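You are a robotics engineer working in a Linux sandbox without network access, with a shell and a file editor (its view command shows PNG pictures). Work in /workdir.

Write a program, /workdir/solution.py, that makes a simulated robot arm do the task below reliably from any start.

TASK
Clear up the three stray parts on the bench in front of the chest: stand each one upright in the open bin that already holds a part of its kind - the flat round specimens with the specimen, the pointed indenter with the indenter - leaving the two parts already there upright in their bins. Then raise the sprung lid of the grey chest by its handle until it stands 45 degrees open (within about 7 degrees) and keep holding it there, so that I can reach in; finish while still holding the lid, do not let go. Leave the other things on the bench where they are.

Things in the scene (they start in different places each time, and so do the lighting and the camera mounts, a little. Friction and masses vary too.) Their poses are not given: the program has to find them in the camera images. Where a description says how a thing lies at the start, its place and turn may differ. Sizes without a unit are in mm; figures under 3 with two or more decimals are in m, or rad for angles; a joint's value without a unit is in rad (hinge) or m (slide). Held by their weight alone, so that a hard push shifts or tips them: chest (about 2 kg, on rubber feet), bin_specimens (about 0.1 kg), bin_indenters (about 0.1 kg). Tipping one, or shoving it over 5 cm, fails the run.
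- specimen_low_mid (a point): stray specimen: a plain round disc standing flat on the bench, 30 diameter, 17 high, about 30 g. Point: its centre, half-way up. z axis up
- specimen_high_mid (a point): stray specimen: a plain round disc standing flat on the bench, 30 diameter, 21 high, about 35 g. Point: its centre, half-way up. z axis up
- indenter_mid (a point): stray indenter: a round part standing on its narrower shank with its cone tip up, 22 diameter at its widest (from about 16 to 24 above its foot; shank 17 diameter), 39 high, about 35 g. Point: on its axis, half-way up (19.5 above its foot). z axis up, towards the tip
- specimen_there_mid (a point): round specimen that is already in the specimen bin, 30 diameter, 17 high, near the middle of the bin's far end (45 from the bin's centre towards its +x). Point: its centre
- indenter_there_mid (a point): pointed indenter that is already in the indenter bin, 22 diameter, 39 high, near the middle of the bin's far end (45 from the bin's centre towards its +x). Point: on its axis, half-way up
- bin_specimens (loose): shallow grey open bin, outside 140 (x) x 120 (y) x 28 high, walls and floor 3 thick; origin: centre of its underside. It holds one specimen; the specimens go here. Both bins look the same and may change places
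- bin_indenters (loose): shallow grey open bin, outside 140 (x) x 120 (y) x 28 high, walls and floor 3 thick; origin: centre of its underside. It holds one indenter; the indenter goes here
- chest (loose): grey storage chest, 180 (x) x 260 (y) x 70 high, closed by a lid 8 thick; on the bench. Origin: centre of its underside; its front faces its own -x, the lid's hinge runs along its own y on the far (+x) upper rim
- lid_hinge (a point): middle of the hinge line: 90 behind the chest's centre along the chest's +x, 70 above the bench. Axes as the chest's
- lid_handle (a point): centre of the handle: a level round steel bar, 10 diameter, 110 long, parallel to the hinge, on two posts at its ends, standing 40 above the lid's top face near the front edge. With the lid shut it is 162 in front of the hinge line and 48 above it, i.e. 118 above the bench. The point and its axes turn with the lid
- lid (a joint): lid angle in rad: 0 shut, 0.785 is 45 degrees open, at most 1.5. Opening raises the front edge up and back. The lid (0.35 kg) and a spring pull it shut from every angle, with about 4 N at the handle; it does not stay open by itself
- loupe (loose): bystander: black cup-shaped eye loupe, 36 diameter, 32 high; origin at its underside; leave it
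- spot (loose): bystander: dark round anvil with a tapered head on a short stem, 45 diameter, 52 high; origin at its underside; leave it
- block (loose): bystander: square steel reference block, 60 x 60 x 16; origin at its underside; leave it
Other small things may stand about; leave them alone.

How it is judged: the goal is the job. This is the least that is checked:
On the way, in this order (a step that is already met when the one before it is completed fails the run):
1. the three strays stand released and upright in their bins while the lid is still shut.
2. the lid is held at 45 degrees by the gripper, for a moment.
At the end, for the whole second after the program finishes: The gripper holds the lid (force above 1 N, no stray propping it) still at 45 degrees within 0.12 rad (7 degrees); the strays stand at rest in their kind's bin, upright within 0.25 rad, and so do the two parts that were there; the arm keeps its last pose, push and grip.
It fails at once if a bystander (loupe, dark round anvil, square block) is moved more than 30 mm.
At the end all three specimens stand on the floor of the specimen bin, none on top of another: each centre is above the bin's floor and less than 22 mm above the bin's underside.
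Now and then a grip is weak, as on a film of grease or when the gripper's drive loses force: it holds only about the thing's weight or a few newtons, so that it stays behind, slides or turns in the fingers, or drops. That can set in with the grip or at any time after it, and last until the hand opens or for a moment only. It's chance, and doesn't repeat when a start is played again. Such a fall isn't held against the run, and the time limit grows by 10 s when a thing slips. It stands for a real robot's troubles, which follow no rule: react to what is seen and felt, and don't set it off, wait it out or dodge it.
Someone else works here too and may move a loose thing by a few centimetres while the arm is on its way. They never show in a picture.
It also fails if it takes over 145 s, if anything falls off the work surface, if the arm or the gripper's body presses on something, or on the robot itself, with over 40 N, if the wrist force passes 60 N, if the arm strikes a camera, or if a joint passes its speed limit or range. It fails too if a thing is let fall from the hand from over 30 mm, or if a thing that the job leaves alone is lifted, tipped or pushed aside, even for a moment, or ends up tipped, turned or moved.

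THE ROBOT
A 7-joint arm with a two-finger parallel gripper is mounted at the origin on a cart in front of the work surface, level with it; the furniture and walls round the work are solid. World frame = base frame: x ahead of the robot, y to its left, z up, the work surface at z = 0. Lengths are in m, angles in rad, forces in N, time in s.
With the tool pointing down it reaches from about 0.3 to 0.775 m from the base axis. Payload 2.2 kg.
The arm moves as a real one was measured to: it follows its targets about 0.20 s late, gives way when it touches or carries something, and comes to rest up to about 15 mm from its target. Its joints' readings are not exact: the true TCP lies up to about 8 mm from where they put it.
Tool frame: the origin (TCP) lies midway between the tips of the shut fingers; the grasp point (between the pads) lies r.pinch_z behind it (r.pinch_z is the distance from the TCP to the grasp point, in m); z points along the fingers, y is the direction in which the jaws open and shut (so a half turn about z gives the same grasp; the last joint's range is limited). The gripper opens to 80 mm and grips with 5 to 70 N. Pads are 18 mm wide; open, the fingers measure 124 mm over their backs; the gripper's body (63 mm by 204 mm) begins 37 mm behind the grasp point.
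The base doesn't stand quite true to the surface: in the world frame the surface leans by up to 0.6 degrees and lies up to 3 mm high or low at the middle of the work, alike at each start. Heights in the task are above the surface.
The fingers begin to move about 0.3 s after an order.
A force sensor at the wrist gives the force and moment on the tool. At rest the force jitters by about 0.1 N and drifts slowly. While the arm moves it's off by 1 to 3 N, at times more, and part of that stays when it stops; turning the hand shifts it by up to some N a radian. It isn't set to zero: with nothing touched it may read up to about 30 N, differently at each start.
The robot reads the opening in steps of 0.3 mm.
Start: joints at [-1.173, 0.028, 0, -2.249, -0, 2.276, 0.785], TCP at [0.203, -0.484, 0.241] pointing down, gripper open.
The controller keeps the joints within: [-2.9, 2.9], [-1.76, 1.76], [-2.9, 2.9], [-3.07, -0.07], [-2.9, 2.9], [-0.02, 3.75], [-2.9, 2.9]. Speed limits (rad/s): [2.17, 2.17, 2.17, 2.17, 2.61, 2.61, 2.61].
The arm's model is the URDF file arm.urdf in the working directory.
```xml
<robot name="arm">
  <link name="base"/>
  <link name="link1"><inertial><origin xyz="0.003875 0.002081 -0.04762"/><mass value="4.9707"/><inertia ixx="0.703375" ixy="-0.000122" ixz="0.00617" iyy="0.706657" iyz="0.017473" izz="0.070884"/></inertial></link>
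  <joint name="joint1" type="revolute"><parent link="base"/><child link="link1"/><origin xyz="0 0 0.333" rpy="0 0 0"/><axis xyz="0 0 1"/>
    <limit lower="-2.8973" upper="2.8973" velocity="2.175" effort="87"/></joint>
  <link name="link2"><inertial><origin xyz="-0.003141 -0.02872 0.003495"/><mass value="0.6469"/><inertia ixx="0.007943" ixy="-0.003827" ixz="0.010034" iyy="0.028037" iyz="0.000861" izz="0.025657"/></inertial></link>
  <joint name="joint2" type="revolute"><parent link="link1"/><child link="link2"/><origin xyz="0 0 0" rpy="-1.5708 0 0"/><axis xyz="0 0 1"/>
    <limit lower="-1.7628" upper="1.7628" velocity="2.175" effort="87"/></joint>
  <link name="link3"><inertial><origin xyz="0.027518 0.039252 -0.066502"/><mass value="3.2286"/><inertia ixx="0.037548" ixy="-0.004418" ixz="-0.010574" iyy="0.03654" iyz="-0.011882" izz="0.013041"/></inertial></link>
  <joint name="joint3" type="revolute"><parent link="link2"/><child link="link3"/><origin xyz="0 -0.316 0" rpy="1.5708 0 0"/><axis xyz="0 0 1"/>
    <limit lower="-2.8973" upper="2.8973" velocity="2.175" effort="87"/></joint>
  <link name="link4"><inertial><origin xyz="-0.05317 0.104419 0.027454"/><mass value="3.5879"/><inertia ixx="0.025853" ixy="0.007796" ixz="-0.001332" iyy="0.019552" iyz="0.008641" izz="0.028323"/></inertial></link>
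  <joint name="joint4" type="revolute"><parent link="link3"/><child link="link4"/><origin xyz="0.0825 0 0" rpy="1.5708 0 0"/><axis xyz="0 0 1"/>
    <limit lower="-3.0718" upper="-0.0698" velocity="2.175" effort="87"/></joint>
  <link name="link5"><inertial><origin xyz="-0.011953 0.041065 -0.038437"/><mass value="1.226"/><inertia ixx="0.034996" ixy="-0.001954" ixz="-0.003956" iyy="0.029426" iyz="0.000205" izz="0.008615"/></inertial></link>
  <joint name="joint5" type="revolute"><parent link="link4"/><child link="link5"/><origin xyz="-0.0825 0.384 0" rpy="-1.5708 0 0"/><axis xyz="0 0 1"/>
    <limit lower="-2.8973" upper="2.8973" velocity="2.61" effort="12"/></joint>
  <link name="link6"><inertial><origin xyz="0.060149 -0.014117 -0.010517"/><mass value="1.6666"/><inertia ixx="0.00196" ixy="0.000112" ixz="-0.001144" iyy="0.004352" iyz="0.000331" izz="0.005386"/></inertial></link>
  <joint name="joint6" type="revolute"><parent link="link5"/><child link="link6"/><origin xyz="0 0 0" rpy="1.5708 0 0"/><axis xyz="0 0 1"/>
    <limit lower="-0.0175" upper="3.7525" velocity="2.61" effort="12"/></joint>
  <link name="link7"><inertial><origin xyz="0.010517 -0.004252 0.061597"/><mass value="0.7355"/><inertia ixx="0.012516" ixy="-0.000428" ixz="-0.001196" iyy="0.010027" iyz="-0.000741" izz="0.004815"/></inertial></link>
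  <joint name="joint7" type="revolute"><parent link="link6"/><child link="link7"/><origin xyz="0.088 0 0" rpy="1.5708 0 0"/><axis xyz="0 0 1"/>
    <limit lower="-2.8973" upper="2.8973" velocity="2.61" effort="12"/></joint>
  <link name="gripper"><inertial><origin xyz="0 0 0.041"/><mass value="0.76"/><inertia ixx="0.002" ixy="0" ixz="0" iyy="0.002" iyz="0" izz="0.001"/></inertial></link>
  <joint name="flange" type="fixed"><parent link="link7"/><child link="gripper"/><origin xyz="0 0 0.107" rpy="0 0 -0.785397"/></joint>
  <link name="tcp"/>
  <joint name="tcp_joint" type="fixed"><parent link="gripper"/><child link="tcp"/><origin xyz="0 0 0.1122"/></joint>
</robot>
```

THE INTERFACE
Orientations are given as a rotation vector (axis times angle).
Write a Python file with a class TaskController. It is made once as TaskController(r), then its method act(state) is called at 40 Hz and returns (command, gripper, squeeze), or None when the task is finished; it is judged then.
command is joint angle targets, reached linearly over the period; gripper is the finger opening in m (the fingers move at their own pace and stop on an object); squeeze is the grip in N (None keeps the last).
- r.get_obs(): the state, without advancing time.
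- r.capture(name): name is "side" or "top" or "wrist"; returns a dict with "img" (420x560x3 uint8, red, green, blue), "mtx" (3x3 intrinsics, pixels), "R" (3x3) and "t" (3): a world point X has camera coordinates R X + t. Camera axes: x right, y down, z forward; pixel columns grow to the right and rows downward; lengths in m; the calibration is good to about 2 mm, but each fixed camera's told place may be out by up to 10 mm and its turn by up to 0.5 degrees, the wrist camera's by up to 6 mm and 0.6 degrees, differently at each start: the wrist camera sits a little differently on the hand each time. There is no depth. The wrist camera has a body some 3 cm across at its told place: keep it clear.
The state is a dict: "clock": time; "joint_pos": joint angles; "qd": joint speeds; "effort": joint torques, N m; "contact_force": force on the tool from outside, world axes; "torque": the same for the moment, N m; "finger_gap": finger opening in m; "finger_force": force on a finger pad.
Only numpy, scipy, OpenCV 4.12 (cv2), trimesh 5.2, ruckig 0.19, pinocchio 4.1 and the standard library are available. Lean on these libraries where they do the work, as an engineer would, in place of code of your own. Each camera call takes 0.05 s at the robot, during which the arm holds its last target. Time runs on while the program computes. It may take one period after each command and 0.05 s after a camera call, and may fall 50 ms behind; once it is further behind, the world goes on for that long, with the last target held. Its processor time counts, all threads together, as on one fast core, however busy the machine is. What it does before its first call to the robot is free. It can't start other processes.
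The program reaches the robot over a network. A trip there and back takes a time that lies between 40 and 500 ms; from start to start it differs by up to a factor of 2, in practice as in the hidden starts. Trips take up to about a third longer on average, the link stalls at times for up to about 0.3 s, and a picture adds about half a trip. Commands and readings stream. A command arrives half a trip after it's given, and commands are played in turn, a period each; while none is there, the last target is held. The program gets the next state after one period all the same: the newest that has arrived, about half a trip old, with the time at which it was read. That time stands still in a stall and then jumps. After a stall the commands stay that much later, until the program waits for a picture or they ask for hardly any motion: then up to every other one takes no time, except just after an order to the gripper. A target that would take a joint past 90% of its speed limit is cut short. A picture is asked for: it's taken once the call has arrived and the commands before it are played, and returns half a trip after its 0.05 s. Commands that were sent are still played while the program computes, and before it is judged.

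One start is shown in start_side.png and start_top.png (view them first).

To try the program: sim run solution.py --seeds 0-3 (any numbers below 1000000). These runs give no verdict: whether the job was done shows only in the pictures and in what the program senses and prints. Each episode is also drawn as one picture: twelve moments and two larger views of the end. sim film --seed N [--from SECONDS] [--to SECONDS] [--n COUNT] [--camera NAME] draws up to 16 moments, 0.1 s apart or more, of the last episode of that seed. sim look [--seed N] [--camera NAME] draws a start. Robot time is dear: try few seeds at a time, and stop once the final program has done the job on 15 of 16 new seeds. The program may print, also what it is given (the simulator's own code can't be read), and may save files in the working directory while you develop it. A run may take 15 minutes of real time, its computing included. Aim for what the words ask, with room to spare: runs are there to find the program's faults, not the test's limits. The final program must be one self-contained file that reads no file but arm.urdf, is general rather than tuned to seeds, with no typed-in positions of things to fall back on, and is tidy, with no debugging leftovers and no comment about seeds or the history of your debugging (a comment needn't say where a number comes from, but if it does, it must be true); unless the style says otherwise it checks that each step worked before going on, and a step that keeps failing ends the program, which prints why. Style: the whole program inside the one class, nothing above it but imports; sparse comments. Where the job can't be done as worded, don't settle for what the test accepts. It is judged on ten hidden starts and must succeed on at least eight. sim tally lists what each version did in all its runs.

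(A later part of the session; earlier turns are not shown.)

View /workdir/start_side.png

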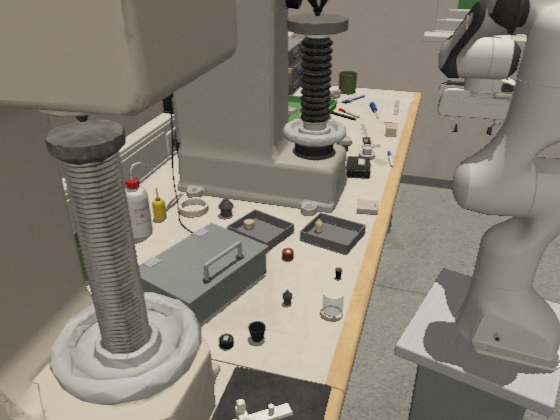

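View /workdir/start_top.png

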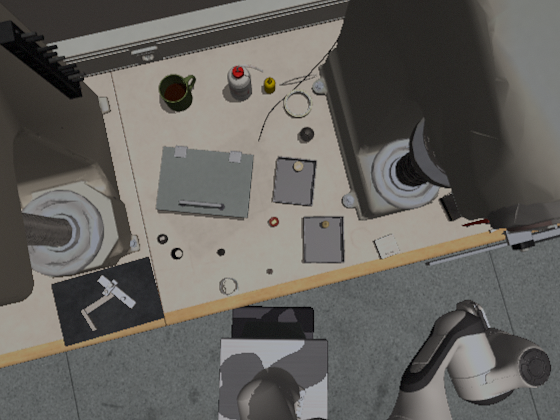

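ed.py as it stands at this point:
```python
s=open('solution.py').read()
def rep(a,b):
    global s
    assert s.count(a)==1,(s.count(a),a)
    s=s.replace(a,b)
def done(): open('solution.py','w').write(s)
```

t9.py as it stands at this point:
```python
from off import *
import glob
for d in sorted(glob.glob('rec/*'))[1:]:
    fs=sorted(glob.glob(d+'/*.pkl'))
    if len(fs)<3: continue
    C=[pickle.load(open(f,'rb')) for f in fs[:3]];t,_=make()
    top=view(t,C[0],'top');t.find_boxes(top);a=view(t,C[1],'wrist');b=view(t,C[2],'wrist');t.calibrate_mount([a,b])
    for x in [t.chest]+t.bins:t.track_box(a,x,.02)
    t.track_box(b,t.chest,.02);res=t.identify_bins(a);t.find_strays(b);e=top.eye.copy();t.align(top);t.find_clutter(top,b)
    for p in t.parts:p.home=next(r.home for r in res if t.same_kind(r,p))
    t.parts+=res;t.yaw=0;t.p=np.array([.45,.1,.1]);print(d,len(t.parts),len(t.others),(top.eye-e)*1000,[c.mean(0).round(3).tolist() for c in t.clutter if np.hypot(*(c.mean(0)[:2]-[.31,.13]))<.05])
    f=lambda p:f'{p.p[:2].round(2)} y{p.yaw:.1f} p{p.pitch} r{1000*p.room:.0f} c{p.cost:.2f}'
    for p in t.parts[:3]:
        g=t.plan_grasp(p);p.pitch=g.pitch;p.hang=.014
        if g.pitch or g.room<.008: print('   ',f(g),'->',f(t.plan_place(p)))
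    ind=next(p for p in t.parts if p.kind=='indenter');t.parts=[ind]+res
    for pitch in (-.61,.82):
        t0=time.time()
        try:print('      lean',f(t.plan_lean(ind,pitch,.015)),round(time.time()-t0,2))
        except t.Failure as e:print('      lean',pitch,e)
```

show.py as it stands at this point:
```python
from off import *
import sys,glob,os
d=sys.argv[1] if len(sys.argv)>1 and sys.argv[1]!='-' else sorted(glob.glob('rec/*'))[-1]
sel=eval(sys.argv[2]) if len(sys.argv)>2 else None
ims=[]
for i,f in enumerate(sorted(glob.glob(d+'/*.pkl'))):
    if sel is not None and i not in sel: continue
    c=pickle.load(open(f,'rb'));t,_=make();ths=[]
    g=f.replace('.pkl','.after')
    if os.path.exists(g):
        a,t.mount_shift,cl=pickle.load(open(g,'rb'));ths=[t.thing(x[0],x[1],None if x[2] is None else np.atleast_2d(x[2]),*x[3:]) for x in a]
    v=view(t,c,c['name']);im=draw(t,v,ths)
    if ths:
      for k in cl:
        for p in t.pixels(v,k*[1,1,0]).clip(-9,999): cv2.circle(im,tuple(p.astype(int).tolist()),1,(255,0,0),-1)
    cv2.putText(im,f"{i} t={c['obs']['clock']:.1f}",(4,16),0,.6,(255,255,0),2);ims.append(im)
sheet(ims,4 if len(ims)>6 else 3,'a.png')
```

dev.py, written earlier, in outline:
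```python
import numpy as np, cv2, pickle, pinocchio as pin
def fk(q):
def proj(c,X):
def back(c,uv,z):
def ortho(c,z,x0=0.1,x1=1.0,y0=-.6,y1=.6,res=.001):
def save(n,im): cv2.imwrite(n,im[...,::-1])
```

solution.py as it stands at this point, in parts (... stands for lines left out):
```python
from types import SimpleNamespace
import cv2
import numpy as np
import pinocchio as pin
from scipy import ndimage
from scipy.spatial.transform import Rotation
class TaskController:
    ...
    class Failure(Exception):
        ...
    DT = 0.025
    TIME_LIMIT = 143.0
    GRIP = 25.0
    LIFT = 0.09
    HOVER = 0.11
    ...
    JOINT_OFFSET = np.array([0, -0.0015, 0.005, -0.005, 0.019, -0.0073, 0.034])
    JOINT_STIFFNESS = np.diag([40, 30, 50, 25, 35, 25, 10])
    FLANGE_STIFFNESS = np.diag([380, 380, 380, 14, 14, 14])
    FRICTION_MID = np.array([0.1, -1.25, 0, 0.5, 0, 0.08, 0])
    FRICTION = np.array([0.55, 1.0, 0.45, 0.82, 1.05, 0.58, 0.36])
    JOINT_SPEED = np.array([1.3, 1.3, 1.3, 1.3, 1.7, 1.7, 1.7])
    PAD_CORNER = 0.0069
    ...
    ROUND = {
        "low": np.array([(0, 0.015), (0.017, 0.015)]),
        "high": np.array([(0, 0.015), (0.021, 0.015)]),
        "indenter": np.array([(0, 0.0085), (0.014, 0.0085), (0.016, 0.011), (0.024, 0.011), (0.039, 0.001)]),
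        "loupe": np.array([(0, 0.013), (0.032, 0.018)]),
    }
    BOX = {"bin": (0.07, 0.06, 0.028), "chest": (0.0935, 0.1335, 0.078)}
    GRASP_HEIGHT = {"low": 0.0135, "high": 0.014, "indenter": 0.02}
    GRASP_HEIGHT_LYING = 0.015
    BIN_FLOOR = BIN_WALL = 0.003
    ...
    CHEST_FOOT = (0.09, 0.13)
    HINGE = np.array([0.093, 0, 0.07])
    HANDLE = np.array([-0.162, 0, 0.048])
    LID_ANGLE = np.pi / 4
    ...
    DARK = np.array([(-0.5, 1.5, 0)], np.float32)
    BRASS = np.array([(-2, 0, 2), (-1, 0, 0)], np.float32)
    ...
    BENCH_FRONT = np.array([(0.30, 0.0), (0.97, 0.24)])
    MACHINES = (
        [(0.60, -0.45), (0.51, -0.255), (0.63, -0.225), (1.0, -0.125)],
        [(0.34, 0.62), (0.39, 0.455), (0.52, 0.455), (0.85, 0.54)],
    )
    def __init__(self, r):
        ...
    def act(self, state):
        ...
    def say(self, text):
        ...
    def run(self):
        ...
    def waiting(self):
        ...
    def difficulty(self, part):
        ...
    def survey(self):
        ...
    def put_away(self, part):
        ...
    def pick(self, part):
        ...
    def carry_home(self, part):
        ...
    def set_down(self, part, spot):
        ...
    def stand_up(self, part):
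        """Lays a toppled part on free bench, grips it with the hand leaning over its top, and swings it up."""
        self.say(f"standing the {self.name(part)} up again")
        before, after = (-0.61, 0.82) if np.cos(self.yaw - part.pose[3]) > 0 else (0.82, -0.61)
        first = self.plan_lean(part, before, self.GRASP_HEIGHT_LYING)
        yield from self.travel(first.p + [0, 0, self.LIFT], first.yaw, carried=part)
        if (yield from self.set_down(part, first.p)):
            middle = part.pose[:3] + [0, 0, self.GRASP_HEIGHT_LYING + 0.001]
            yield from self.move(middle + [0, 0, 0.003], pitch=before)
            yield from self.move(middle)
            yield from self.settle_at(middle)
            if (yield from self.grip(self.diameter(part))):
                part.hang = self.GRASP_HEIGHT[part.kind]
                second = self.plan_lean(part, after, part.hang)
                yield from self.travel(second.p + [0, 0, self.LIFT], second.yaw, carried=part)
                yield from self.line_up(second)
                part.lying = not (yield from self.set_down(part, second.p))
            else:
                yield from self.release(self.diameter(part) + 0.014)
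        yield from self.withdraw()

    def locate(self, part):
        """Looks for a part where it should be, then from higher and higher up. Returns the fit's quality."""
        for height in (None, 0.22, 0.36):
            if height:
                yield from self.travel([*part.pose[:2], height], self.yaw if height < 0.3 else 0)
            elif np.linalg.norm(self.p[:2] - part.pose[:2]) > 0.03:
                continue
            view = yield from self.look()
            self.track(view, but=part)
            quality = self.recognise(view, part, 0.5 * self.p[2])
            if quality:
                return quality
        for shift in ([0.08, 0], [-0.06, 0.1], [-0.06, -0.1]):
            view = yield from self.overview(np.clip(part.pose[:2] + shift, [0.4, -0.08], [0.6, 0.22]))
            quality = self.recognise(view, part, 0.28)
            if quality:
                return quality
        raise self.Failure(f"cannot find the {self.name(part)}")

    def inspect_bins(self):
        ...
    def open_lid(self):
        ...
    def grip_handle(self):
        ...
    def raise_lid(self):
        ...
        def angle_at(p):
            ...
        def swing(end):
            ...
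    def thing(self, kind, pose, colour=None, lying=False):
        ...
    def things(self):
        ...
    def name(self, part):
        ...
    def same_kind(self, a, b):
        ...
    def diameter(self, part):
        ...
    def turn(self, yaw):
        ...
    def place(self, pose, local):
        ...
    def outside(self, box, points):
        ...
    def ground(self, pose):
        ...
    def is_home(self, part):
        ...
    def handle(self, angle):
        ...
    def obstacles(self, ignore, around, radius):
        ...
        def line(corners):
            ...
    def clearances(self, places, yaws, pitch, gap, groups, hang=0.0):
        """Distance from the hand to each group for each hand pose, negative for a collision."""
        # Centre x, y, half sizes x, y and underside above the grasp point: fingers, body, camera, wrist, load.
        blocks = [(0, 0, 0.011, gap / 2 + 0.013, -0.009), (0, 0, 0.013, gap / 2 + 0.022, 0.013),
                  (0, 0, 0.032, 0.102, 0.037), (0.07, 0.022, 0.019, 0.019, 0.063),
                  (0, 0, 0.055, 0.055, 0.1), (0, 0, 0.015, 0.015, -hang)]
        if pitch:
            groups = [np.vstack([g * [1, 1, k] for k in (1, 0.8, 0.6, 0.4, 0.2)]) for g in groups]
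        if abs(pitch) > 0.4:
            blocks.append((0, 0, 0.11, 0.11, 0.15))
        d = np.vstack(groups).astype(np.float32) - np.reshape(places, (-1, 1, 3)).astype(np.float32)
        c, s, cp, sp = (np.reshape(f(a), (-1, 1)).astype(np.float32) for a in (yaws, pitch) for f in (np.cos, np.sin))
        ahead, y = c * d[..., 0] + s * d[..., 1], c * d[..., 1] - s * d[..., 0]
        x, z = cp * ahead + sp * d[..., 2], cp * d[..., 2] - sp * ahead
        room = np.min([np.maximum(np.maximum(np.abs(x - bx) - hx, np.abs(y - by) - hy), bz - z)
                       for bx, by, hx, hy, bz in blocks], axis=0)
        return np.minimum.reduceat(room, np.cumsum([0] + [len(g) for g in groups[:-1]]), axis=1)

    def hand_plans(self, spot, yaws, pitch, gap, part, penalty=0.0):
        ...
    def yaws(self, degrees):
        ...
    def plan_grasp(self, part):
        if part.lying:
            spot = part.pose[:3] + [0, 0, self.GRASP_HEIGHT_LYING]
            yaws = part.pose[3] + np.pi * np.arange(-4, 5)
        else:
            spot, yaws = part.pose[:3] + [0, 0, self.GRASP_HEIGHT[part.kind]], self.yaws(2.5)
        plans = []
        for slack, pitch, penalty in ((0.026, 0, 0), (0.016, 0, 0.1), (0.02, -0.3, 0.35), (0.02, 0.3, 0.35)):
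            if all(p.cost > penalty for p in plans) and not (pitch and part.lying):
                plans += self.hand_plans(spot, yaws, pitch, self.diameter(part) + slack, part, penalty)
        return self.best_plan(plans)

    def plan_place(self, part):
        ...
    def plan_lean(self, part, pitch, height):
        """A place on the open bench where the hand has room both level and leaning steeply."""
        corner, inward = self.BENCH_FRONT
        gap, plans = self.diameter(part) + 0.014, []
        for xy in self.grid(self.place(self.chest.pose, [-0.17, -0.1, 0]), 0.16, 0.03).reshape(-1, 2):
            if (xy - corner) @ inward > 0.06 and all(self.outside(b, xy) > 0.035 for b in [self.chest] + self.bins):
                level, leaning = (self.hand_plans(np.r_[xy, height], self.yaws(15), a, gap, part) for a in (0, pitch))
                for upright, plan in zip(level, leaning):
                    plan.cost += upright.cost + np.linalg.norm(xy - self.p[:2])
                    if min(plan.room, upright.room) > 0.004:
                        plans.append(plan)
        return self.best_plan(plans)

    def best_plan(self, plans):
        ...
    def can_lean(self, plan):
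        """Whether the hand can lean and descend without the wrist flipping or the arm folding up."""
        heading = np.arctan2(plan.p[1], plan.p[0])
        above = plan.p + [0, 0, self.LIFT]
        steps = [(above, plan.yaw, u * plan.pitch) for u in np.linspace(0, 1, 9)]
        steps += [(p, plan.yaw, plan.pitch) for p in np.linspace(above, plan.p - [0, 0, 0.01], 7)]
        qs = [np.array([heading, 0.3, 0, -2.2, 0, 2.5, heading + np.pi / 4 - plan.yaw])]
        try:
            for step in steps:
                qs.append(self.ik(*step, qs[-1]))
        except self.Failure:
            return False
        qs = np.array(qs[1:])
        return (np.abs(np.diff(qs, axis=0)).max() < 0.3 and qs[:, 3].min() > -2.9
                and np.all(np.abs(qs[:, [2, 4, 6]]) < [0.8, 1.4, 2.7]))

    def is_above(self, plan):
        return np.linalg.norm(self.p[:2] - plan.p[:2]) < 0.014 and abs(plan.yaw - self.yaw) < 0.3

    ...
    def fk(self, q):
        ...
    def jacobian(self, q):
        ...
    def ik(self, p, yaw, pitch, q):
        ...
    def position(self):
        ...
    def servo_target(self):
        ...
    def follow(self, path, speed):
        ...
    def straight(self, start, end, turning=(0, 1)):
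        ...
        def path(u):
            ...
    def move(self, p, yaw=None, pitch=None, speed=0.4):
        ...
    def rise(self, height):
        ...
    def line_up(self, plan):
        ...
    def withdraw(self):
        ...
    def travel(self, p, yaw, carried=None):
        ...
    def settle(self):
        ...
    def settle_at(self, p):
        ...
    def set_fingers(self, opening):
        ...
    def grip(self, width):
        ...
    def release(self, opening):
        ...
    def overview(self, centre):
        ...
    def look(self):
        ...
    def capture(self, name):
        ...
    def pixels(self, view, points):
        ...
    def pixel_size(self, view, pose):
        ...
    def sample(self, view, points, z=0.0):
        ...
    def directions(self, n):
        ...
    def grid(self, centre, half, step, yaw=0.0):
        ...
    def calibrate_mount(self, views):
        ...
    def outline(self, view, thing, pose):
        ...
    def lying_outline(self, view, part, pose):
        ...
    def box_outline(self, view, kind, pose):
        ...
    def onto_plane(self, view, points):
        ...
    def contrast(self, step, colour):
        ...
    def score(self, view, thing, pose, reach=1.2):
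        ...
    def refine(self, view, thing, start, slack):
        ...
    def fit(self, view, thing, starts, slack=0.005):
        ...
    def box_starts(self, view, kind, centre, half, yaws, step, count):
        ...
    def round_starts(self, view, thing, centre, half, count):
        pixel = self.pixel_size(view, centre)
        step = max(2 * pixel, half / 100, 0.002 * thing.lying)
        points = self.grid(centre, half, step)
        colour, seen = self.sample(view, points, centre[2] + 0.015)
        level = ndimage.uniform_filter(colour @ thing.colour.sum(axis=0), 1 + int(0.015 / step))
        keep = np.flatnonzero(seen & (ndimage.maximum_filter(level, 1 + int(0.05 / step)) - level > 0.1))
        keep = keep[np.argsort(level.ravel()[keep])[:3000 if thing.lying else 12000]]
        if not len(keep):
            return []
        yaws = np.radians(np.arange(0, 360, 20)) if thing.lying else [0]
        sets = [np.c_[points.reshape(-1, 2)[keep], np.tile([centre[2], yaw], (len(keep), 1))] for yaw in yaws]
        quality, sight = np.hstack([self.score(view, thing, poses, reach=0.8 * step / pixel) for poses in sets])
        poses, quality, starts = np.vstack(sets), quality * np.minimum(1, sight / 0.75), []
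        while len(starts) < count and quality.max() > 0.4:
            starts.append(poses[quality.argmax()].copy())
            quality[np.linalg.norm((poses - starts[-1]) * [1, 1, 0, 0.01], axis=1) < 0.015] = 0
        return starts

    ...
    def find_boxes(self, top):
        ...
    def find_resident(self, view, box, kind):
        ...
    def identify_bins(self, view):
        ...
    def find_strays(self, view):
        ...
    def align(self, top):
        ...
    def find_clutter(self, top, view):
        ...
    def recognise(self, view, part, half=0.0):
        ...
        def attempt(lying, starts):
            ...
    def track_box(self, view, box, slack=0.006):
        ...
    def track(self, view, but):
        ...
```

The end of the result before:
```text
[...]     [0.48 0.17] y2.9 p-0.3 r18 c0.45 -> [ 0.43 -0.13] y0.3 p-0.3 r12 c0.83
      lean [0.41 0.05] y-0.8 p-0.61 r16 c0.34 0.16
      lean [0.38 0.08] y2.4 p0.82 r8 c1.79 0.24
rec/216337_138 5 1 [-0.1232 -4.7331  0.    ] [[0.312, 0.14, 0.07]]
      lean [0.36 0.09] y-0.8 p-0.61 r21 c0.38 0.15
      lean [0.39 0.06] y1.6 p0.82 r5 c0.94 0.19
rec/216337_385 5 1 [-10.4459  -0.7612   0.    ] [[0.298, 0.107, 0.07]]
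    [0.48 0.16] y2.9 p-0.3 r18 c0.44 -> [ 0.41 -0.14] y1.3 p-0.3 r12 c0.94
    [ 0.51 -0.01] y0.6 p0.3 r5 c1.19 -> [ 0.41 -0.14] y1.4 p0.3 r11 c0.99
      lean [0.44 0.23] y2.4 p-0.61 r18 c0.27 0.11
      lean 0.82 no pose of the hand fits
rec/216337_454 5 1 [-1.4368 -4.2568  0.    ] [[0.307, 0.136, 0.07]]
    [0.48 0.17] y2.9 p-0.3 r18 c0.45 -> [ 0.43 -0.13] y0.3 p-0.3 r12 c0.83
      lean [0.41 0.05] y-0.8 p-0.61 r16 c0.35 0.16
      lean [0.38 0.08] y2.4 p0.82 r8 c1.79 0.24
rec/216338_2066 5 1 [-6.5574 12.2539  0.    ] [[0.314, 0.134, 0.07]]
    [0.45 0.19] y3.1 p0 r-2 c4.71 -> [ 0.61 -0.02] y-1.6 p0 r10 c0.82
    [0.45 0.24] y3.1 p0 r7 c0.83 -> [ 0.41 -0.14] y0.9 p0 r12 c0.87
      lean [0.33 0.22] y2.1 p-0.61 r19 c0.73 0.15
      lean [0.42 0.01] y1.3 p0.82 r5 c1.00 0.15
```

```bash
cd /workdir; python3 - <<'E'
from ed import *
rep('''                  (0, 0, 0.055, 0.055, 0.1), (0, 0, 0.015, 0.015, -hang)]''','''                  (0, 0, 0.046, 0.046, 0.1), (0, 0, 0.07, 0.07, 0.14), (0, 0, 0.015, 0.015, -hang)]''')
rep('''        if abs(pitch) > 0.4:
            blocks.append((0, 0, 0.11, 0.11, 0.15))
''','')
rep("(-0.61, 0.82) if np.cos(self.yaw - part.pose[3]) > 0 else (0.82, -0.61)","(-0.67, 0.77) if np.cos(self.yaw - part.pose[3]) > 0 else (0.77, -0.67)")
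rep("if min(plan.room, upright.room) > 0.004:","if min(plan.room, upright.room) > 0.004 and plan.cost < 1.6:")
rep('''        qs = np.array(qs[1:])
        return (np.abs(np.diff(qs, axis=0)).max() < 0.3 and qs[:, 3].min() > -2.9
''','''        qs = np.array(qs[1:])
        wrist = self.data.oMi[6].translation
        points = np.vstack(self.obstacles(None, wrist, 0.15)[0])
        points[:, 2] = np.minimum(points[:, 2], wrist[2])
        return (np.linalg.norm(points - wrist, axis=1).min() > 0.12 and np.abs(np.diff(qs, axis=0)).max() < 0.3
                and qs[:, 3].min() > -2.9
''')
done()
E
sed -i 's/(-.61,.82)/(-.67,.77)/' t9.py; python3 t9.py | grep -v rec | grep -v "p-0.67"
cat > drop.py <<'E'

_B2=TaskController
class TaskController(_B2):
    dropped=False; timer=None
    def carry_home(s,part):
        if part.kind==KIND and not s.dropped: s.dropped=True; s.timer=int(DELAY*40)
        return (yield from super().carry_home(part))
    def act(s,st):
        o=super().act(st)
        if s.timer is not None and o:
            s.timer-=1
            if -8<s.timer<0: o=(o[0],.036,o[2])
        return o
E
(cat solution.py wrap.py; echo "KIND='indenter';DELAY=1.6"; cat drop.py) > devdrop.py; sim run devdrop.py --seeds 1,4 | cut -c1-200
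```

```text
      lean [0.4  0.05] y1.6 p0.77 r6 c0.78 0.2
      lean [0.31 0.29] y3.1 p0.77 r12 c0.54 0.16
      lean [0.41 0.08] y3.4 p0.77 r18 c0.26 0.2
    [0.41 0.14] y2.9 p0 r4 c0.97 -> [ 0.59 -0.07] y-1.5 p0 r12 c0.86
      lean 0.77 no pose of the hand fits
      lean [ 0.49 -0.02] y3.1 p0.77 r17 c0.33 0.16
      lean [ 0.38 -0.02] y1.6 p0.77 r8 c1.27 0.14
      lean [0.41 0.16] y2.1 p0.77 r16 c0.22 0.27
      lean [0.42 0.06] y2.6 p0.77 r9 c0.62 0.22
      lean [0.31 0.34] y2.9 p0.77 r17 c0.67 0.23
      lean [0.39 0.06] y1.6 p0.77 r10 c0.61 0.19
    [0.45 0.19] y3.1 p0 r-2 c4.54 -> [ 0.61 -0.02] y-1.6 p0 r10 c0.82
    [0.45 0.24] y3.1 p0 r7 c0.61 -> [ 0.41 -0.14] y0.9 p0 r12 c0.87
      lean [0.42 0.01] y1.3 p0.77 r8 c0.70 0.15
    [ 0.51 -0.01] y0.6 p0.3 r5 c1.19 -> [ 0.41 -0.14] y1.4 p0.3 r11 c0.99
      lean [0.32 0.26] y3.4 p0.77 r17 c0.74 0.15
    [0.48 0.17] y2.9 p-0.3 r18 c0.45 -> [ 0.43 -0.13] y0.3 p-0.3 r12 c0.83
      lean [0.47 0.05] y1.3 p0.77 r18 c1.10 0.21
      lean [0.33 0.33] y2.9 p0.77 r16 c0.52 0.23
    [ 0.51 -0.01] y0.6 p0.3 r5 c1.19 -> [ 0.41 -0.14] y1.4 p0.3 r11 c0.99
      lean [0.32 0.26] y3.4 p0.77 r17 c0.74 0.16
    [0.48 0.17] y2.9 p-0.3 r18 c0.45 -> [ 0.43 -0.13] y0.3 p-0.3 r12 c0.83
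      lean [0.47 0.05] y1.3 p0.77 r18 c1.09 0.23
    [0.45 0.19] y3.1 p0 r-2 c4.53 -> [ 0.61 -0.02] y-1.6 p0 r10 c0.82
    [0.45 0.24] y3.1 p0 r7 c0.61 -> [ 0.41 -0.14] y0.9 p0 r12 c0.87
      lean [0.42 0.01] y1.3 p0.77 r8 c0.70 0.16
seed 1: ran (66.08 s, 3.27 s of it while the program computed)
  peaks (forces smoothed over 0.04 s; joint_speed as a share of its limit): {'wrist_N': 9.81, 'joint_speed': 0.64}
  printed:
    /workdir/rec/216639_294
    [ 15.3 s] grip at [452.9  41.   20.1] plan [452.  39.  21.] yaw 0.00 pitch 0.00 room 27 cost 0.00 F [-0.   0.7  0. ] gap 20.4 25N
    [ 19.5 s] the indenter slipped out of the fingers
    [ 19.5 s] release at [615.9  84.6 112.9] plan [616.  86.  23.] yaw -1.36 pitch 0.00 room 13 cost 0.14 F [ 0.3 -0.2  0.1]
    [ 21.9 s]   recognise indenter 0.00 lying False [611.  89.  -0.   0.]
    [ 24.0 s]   recognise indenter 0.00 lying False [613.  87.   0.   0.]
    [ 27.0 s]   recognise indenter 0.78 lying True [ 678.   90.    3. 1827.]
    [ 34.8 s] grip at [499.3 131.7  13.5] plan [498. 132.  14.] yaw 3.05 pitch 0.00 room 21 cost 0.00 F [-0.9  0.6  0.3] gap 29.5 25N
    [ 40.1 s] release at [444.7 -69.7  17.4] plan [444. -66.  16.] yaw 1.59 pitch 0.00 room 9 cost 0.22 F [-1.8  0.7  4. ]
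    [ 42.9 s] the high specimen stands in its bin
    [ 48.5 s] grip at [422.7 242.2  13.3] plan [420. 243.  14.] yaw 1.59 pitch 0.00 room 28 cost 0.00 F [-0.2  0.6  0.5] gap 29.3 25N
    [ 54.8 s] release at [ 443.6 -125.8   17.1] plan [ 442. -123.   16.] yaw 1.59 pitch 0.00 room 9 cost 0.22 F [-1.3  0.8  3.4]
    [ 57.6 s] the low specimen stands in its bin
    [ 62.1 s]   recognise indenter 0.97 lying True [ 679.   89.    3. 1889.]
    [ 62.1 s] giving up: no room for the hand at the indenter
    mount [4.  3.3 1.3]
seed 4: ran (64.19 s, 1.93 s of it while the program computed)
  peaks (forces smoothed over 0.04 s; joint_speed as a share of its limit): {'wrist_N': 9.33, 'joint_speed': 0.64}
  printed:
    /workdir/rec/216639_2182
    [ 13.0 s] grip at [424.8  19.2  20.3] plan [424.  18.  21.] yaw 0.00 pitch 0.00 room 30 cost 0.00 F [ 0.2 -0.1 -0.1] gap 20.4 25N
    [ 16.8 s] the indenter slipped out of the fingers
    [ 16.8 s] release at [576.9  14.  113. ] plan [577.  16.  24.] yaw -1.47 pitch 0.00 room 15 cost 0.06 F [-0.2 -0.1  0.1]
    [ 18.6 s] the indenter stands in its bin
    [ 24.2 s] grip at [426.  114.6  13.8] plan [424. 114.  14.] yaw 0.72 pitch 0.00 room 19 cost 0.00 F [ 0.5 -0.   0.2] gap 29.5 25N
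    [ 29.9 s] release at [ 408.5 -175.3   17.7] plan [ 408. -173.   16.] yaw 1.45 pitch 0.00 room 12 cost 0.16 F [-0.5  0.5  3.8]
    [ 32.1 s] the high specimen stands in its bin
    [ 37.8 s] grip at [413.9 233.9  13.1] plan [412. 234.  14.] yaw 0.40 pitch 0.00 room 19 cost 0.00 F [ 0.5 -0.2  0.2] gap 29.3 25N
    [ 43.5 s] release at [ 410.5 -119.7   17. ] plan [ 409. -116.   16.] yaw 1.45 pitch 0.00 room 9 cost 0.25 F [-0.6  0.6  3.7]
    [ 45.8 s] the low specimen stands in its bin
    [ 47.4 s]   recognise low 0.89 lying False [ 464. -140.    3.    0.]
    [ 57.5 s] grip at [542.8 227.5 117.7] plan [ 409. -116.   16.] yaw 1.48 pitch 0.00 room 9 cost 0.25 F [ 0.7  0.  -0.2] gap 9.1 25N
    [ 61.4 s] holding the lid at 45.0 degrees
    mount [ 0.3 -0.6 -4.1]
seed 1 drawn, picture: /workdir/pics/film_25_1.png
seed 4 drawn, picture: /workdir/pics/film_25_4.png
2 run
```

```bash
cd /workdir; python3 show.py rec/216639_294 "[4,5,6,7,14,15]"; cp a.png b.png;  python3 show.py rec/216639_2182 "[4,5,12,13,14,15]"; python3 -c "
from dev import *
cv2.imwrite('a.png',np.vstack([cv2.imread('b.png'),cv2.imread('a.png')]))"
```

View /workdir/a.png

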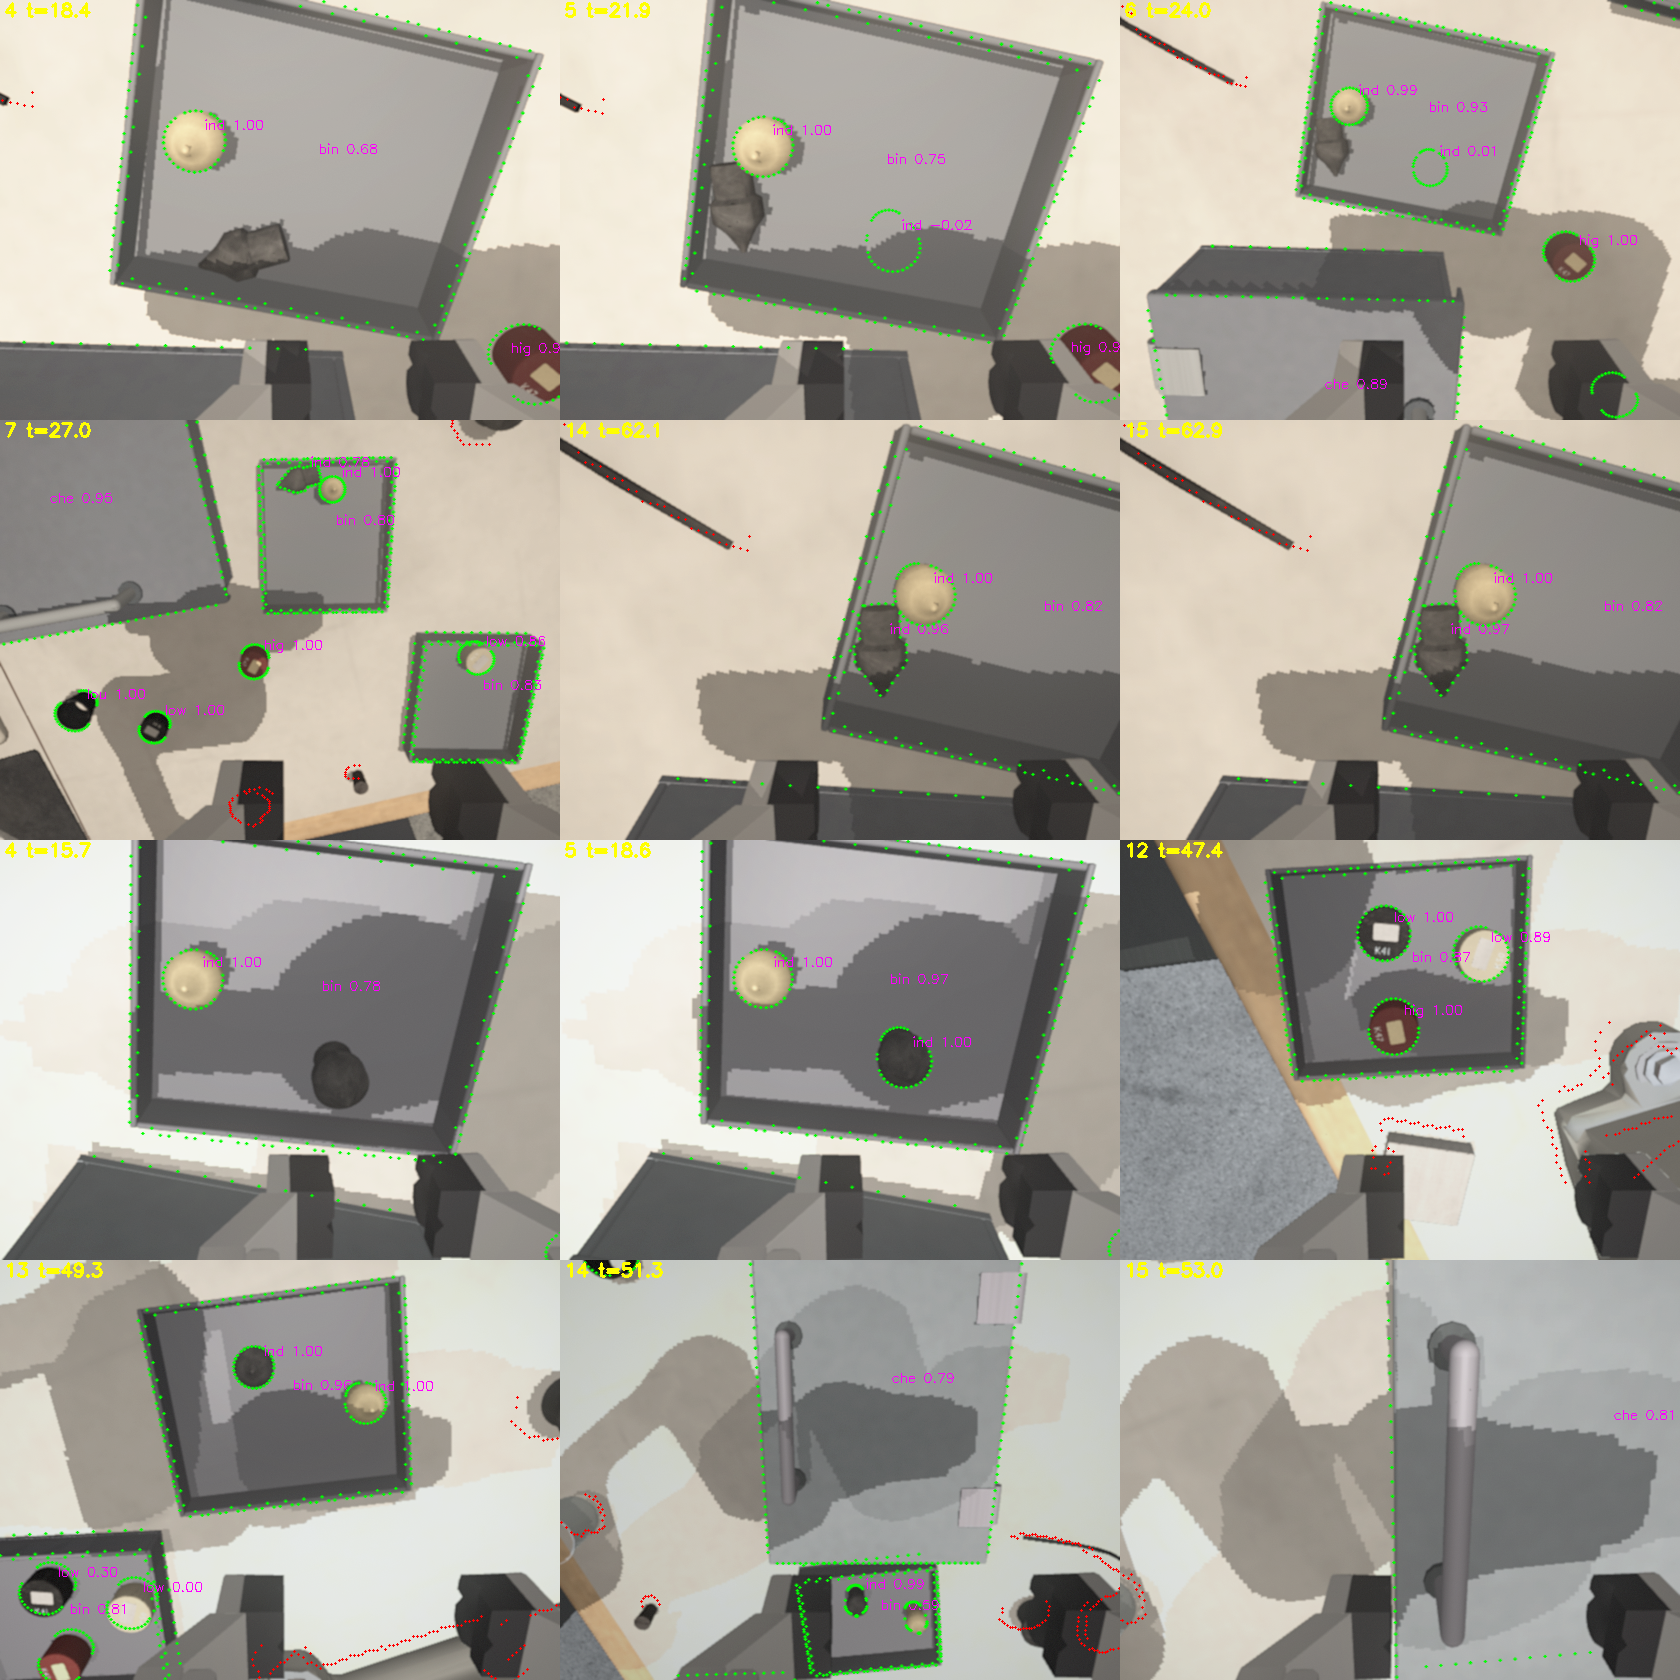

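```bash
cd /workdir; python3 - <<'E'
from ed import *
rep('''        keep = np.flatnonzero(seen & (ndimage.maximum_filter(level, 1 + int(0.05 / step)) - level > 0.1))
        keep = keep[np.argsort(level.ravel()[keep])[:3000 if thing.lying else 12000]]
''','''        span = 1 + int(0.05 / step)
        keep = np.flatnonzero(seen & (ndimage.maximum_filter(level, span) - level > 0.1))
        keep = keep[np.argsort(-ndimage.black_tophat(level, span).ravel()[keep])[:4000 if thing.lying else 12000]]
''')
rep("self.recognise(view, part, 0.5 * self.p[2])","self.recognise(view, part, 0.04 + 0.5 * self.p[2])")
rep("(0.016, 0, 0.1),","(0.016, 0, 0.1), (0.01, 0, 0.6),")
done()
E
(cat solution.py wrap.py; echo "KIND='indenter';DELAY=0.95"; cat drop.py) > devdrop.py; sim run devdrop.py --seeds 3,28 | cut -c1-200
```

```text
seed 3: ran (128.93 s, 3.65 s of it while the program computed)
  peaks (forces smoothed over 0.04 s; joint_speed as a share of its limit): {'wrist_N': 34.89, 'joint_speed': 0.65}; upsets: ['specimen_low was moved 25 mm at 9.9 s']
  printed:
    /workdir/rec/216750_885
    [ 15.4 s] grip at [535.8 -22.7  13.6] plan [534. -23.  14.] yaw 0.00 pitch 0.00 room 23 cost 0.00 F [-0.5  0.3 -0.2] gap 29.5 25N
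    [ 21.0 s] release at [ 409.2 -123.1   17.5] plan [ 408. -123.   16.] yaw -1.57 pitch 0.00 room 10 cost 0.22 F [-1.1  0.3  4.1]
    [ 23.8 s] the high specimen stands in its bin
    [ 31.3 s] grip at [357.8 229.   13.3] plan [356. 229.  14.] yaw 0.65 pitch 0.00 room 19 cost 0.00 F [-0.2 -0.1  0.1] gap 29.3 25N
    [ 37.8 s] release at [ 403.7 -175.6   17.2] plan [ 403. -172.   16.] yaw 1.18 pitch 0.00 room 11 cost 0.20 F [-0.8  0.4  3.3]
    [ 40.6 s] the low specimen stands in its bin
    [ 46.7 s] grip at [404.1 269.4  19.9] plan [403. 269.  20.] yaw 2.79 pitch 0.00 room 22 cost 0.00 F [-0.3 -0.2  0.2] gap 20.4 25N
    [ 49.9 s] the indenter slipped out of the fingers
    [ 49.9 s] release at [490.6 148.6 199.4] plan [403. 269.  20.] yaw 2.91 pitch 0.00 room 22 cost 0.00 F [-0.2 -0.3  0.1]
    [ 53.1 s]   recognise indenter 0.00 lying False [406. 270.   0.   0.]
    [ 57.5 s]   recognise indenter 1.00 lying True [ 336.  116.    0. 4252.]
    [ 60.3 s]   recognise indenter 1.00 lying True [ 335.  114.    0. 4347.]
    [ 65.8 s] grip at [335.4 116.3  15.4] plan [335. 114.  15.] yaw 1.21 pitch 0.00 room 51 cost 1.58 F [0.2 0.2 2.8] gap 20.7 25N
    [ 65.8 s] standing the indenter up again
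    [ 71.2 s] release at [484.6 -18.9  14.9] plan [484. -17.  15.] yaw 3.04 pitch 0.00 room 17 cost 0.33 F [-1.   0.   2.6]
    [ 75.4 s] grip at [486.  -19.4  14.6] plan [484. -17.  15.] yaw 3.04 pitch 0.77 room 17 cost 0.33 F [-0.3  0.1  1.2] gap 20.7 25N
    [ 83.1 s] release at [305.8 284.1  23.6] plan [304. 283.  20.] yaw 2.51 pitch -0.67 room 20 cost 0.39 F [-0.9 -0.6  5.4]
    [ 92.8 s] grip at [309.1 283.5  20. ] plan [307. 284.  20.] yaw 3.04 pitch 0.00 room 25 cost 0.00 F [ 0.1  0.2 -0. ] gap 20.4 25N
    [101.9 s] release at [625.9 -32.2  22.2] plan [626. -32.  23.] yaw 3.14 pitch 0.00 room 20 cost 0.00 F [-0.3 -0.1  1.9]
    [104.7 s] the indenter stands in its bin
    [120.6 s] grip at [522.9 234.3 116.7] plan [626. -32.  23.] yaw 1.60 pitch 0.00 room 20 cost 0.00 F [-0.4  0.2 -0.1] gap 9.1 25N
    [124.9 s] holding the lid at 45.0 degrees
    mount [ 1.3 -1.1  2.7]
seed 28: ran (54.18 s, 2.2 s of it while the program computed)
  peaks (forces smoothed over 0.04 s; joint_speed as a share of its limit): {'wrist_N': 9.61, 'joint_speed': 0.64}
  printed:
    /workdir/rec/216750_1776
    [ 12.7 s] grip at [482.8  97.1  19.6] plan [481. 100.  21.] yaw -0.31 pitch 0.00 room 20 cost 0.00 F [ 0.  -0.   0.4] gap 20.7 25N
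    [ 15.8 s] the indenter slipped out of the fingers
    [ 15.8 s] release at [564.7 -41.9 110.1] plan [564. -37.  22.] yaw 0.01 pitch 0.00 room 18 cost 0.01 F [0.2 0.3 0.3]
    [ 18.0 s]   recognise indenter 0.95 lying True [ 5.560e+02 -6.400e+01  3.000e+00  4.782e+03]
    [ 25.5 s] grip at [531.9 202.2  13.8] plan [530. 203.  14.] yaw 2.93 pitch 0.00 room 17 cost 0.01 F [ 0.  -0.1  0.2] gap 29.5 25N
    [ 31.5 s] release at [ 414.6 -130.9   18.2] plan [ 413. -129.   16.] yaw 1.57 pitch 0.00 room 13 cost 0.11 F [-1.4  0.5  4.3]
    [ 33.9 s] the high specimen stands in its bin
    [ 40.4 s] grip at [399.8 325.4  13.6] plan [399. 324.  14.] yaw 1.57 pitch 0.00 room 42 cost 0.00 F [-0.2  0.1  0.3] gap 29.3 25N
    [ 46.5 s] release at [405.8 -76.2  17.1] plan [405. -73.  16.] yaw 1.68 pitch 0.00 room 7 cost 0.34 F [-1.1  0.3  4.1]
    [ 49.0 s] the low specimen stands in its bin
    [ 50.8 s]   recognise indenter 1.00 lying True [ 5.550e+02 -6.300e+01  3.000e+00  4.831e+03]
    [ 50.8 s] giving up: no room for the hand at the indenter
    mount [-0.6  2.  -1.8]
seed 3 drawn, picture: /workdir/pics/film_27_3.png
seed 28 drawn, picture: /workdir/pics/film_27_28.png
2 run
```

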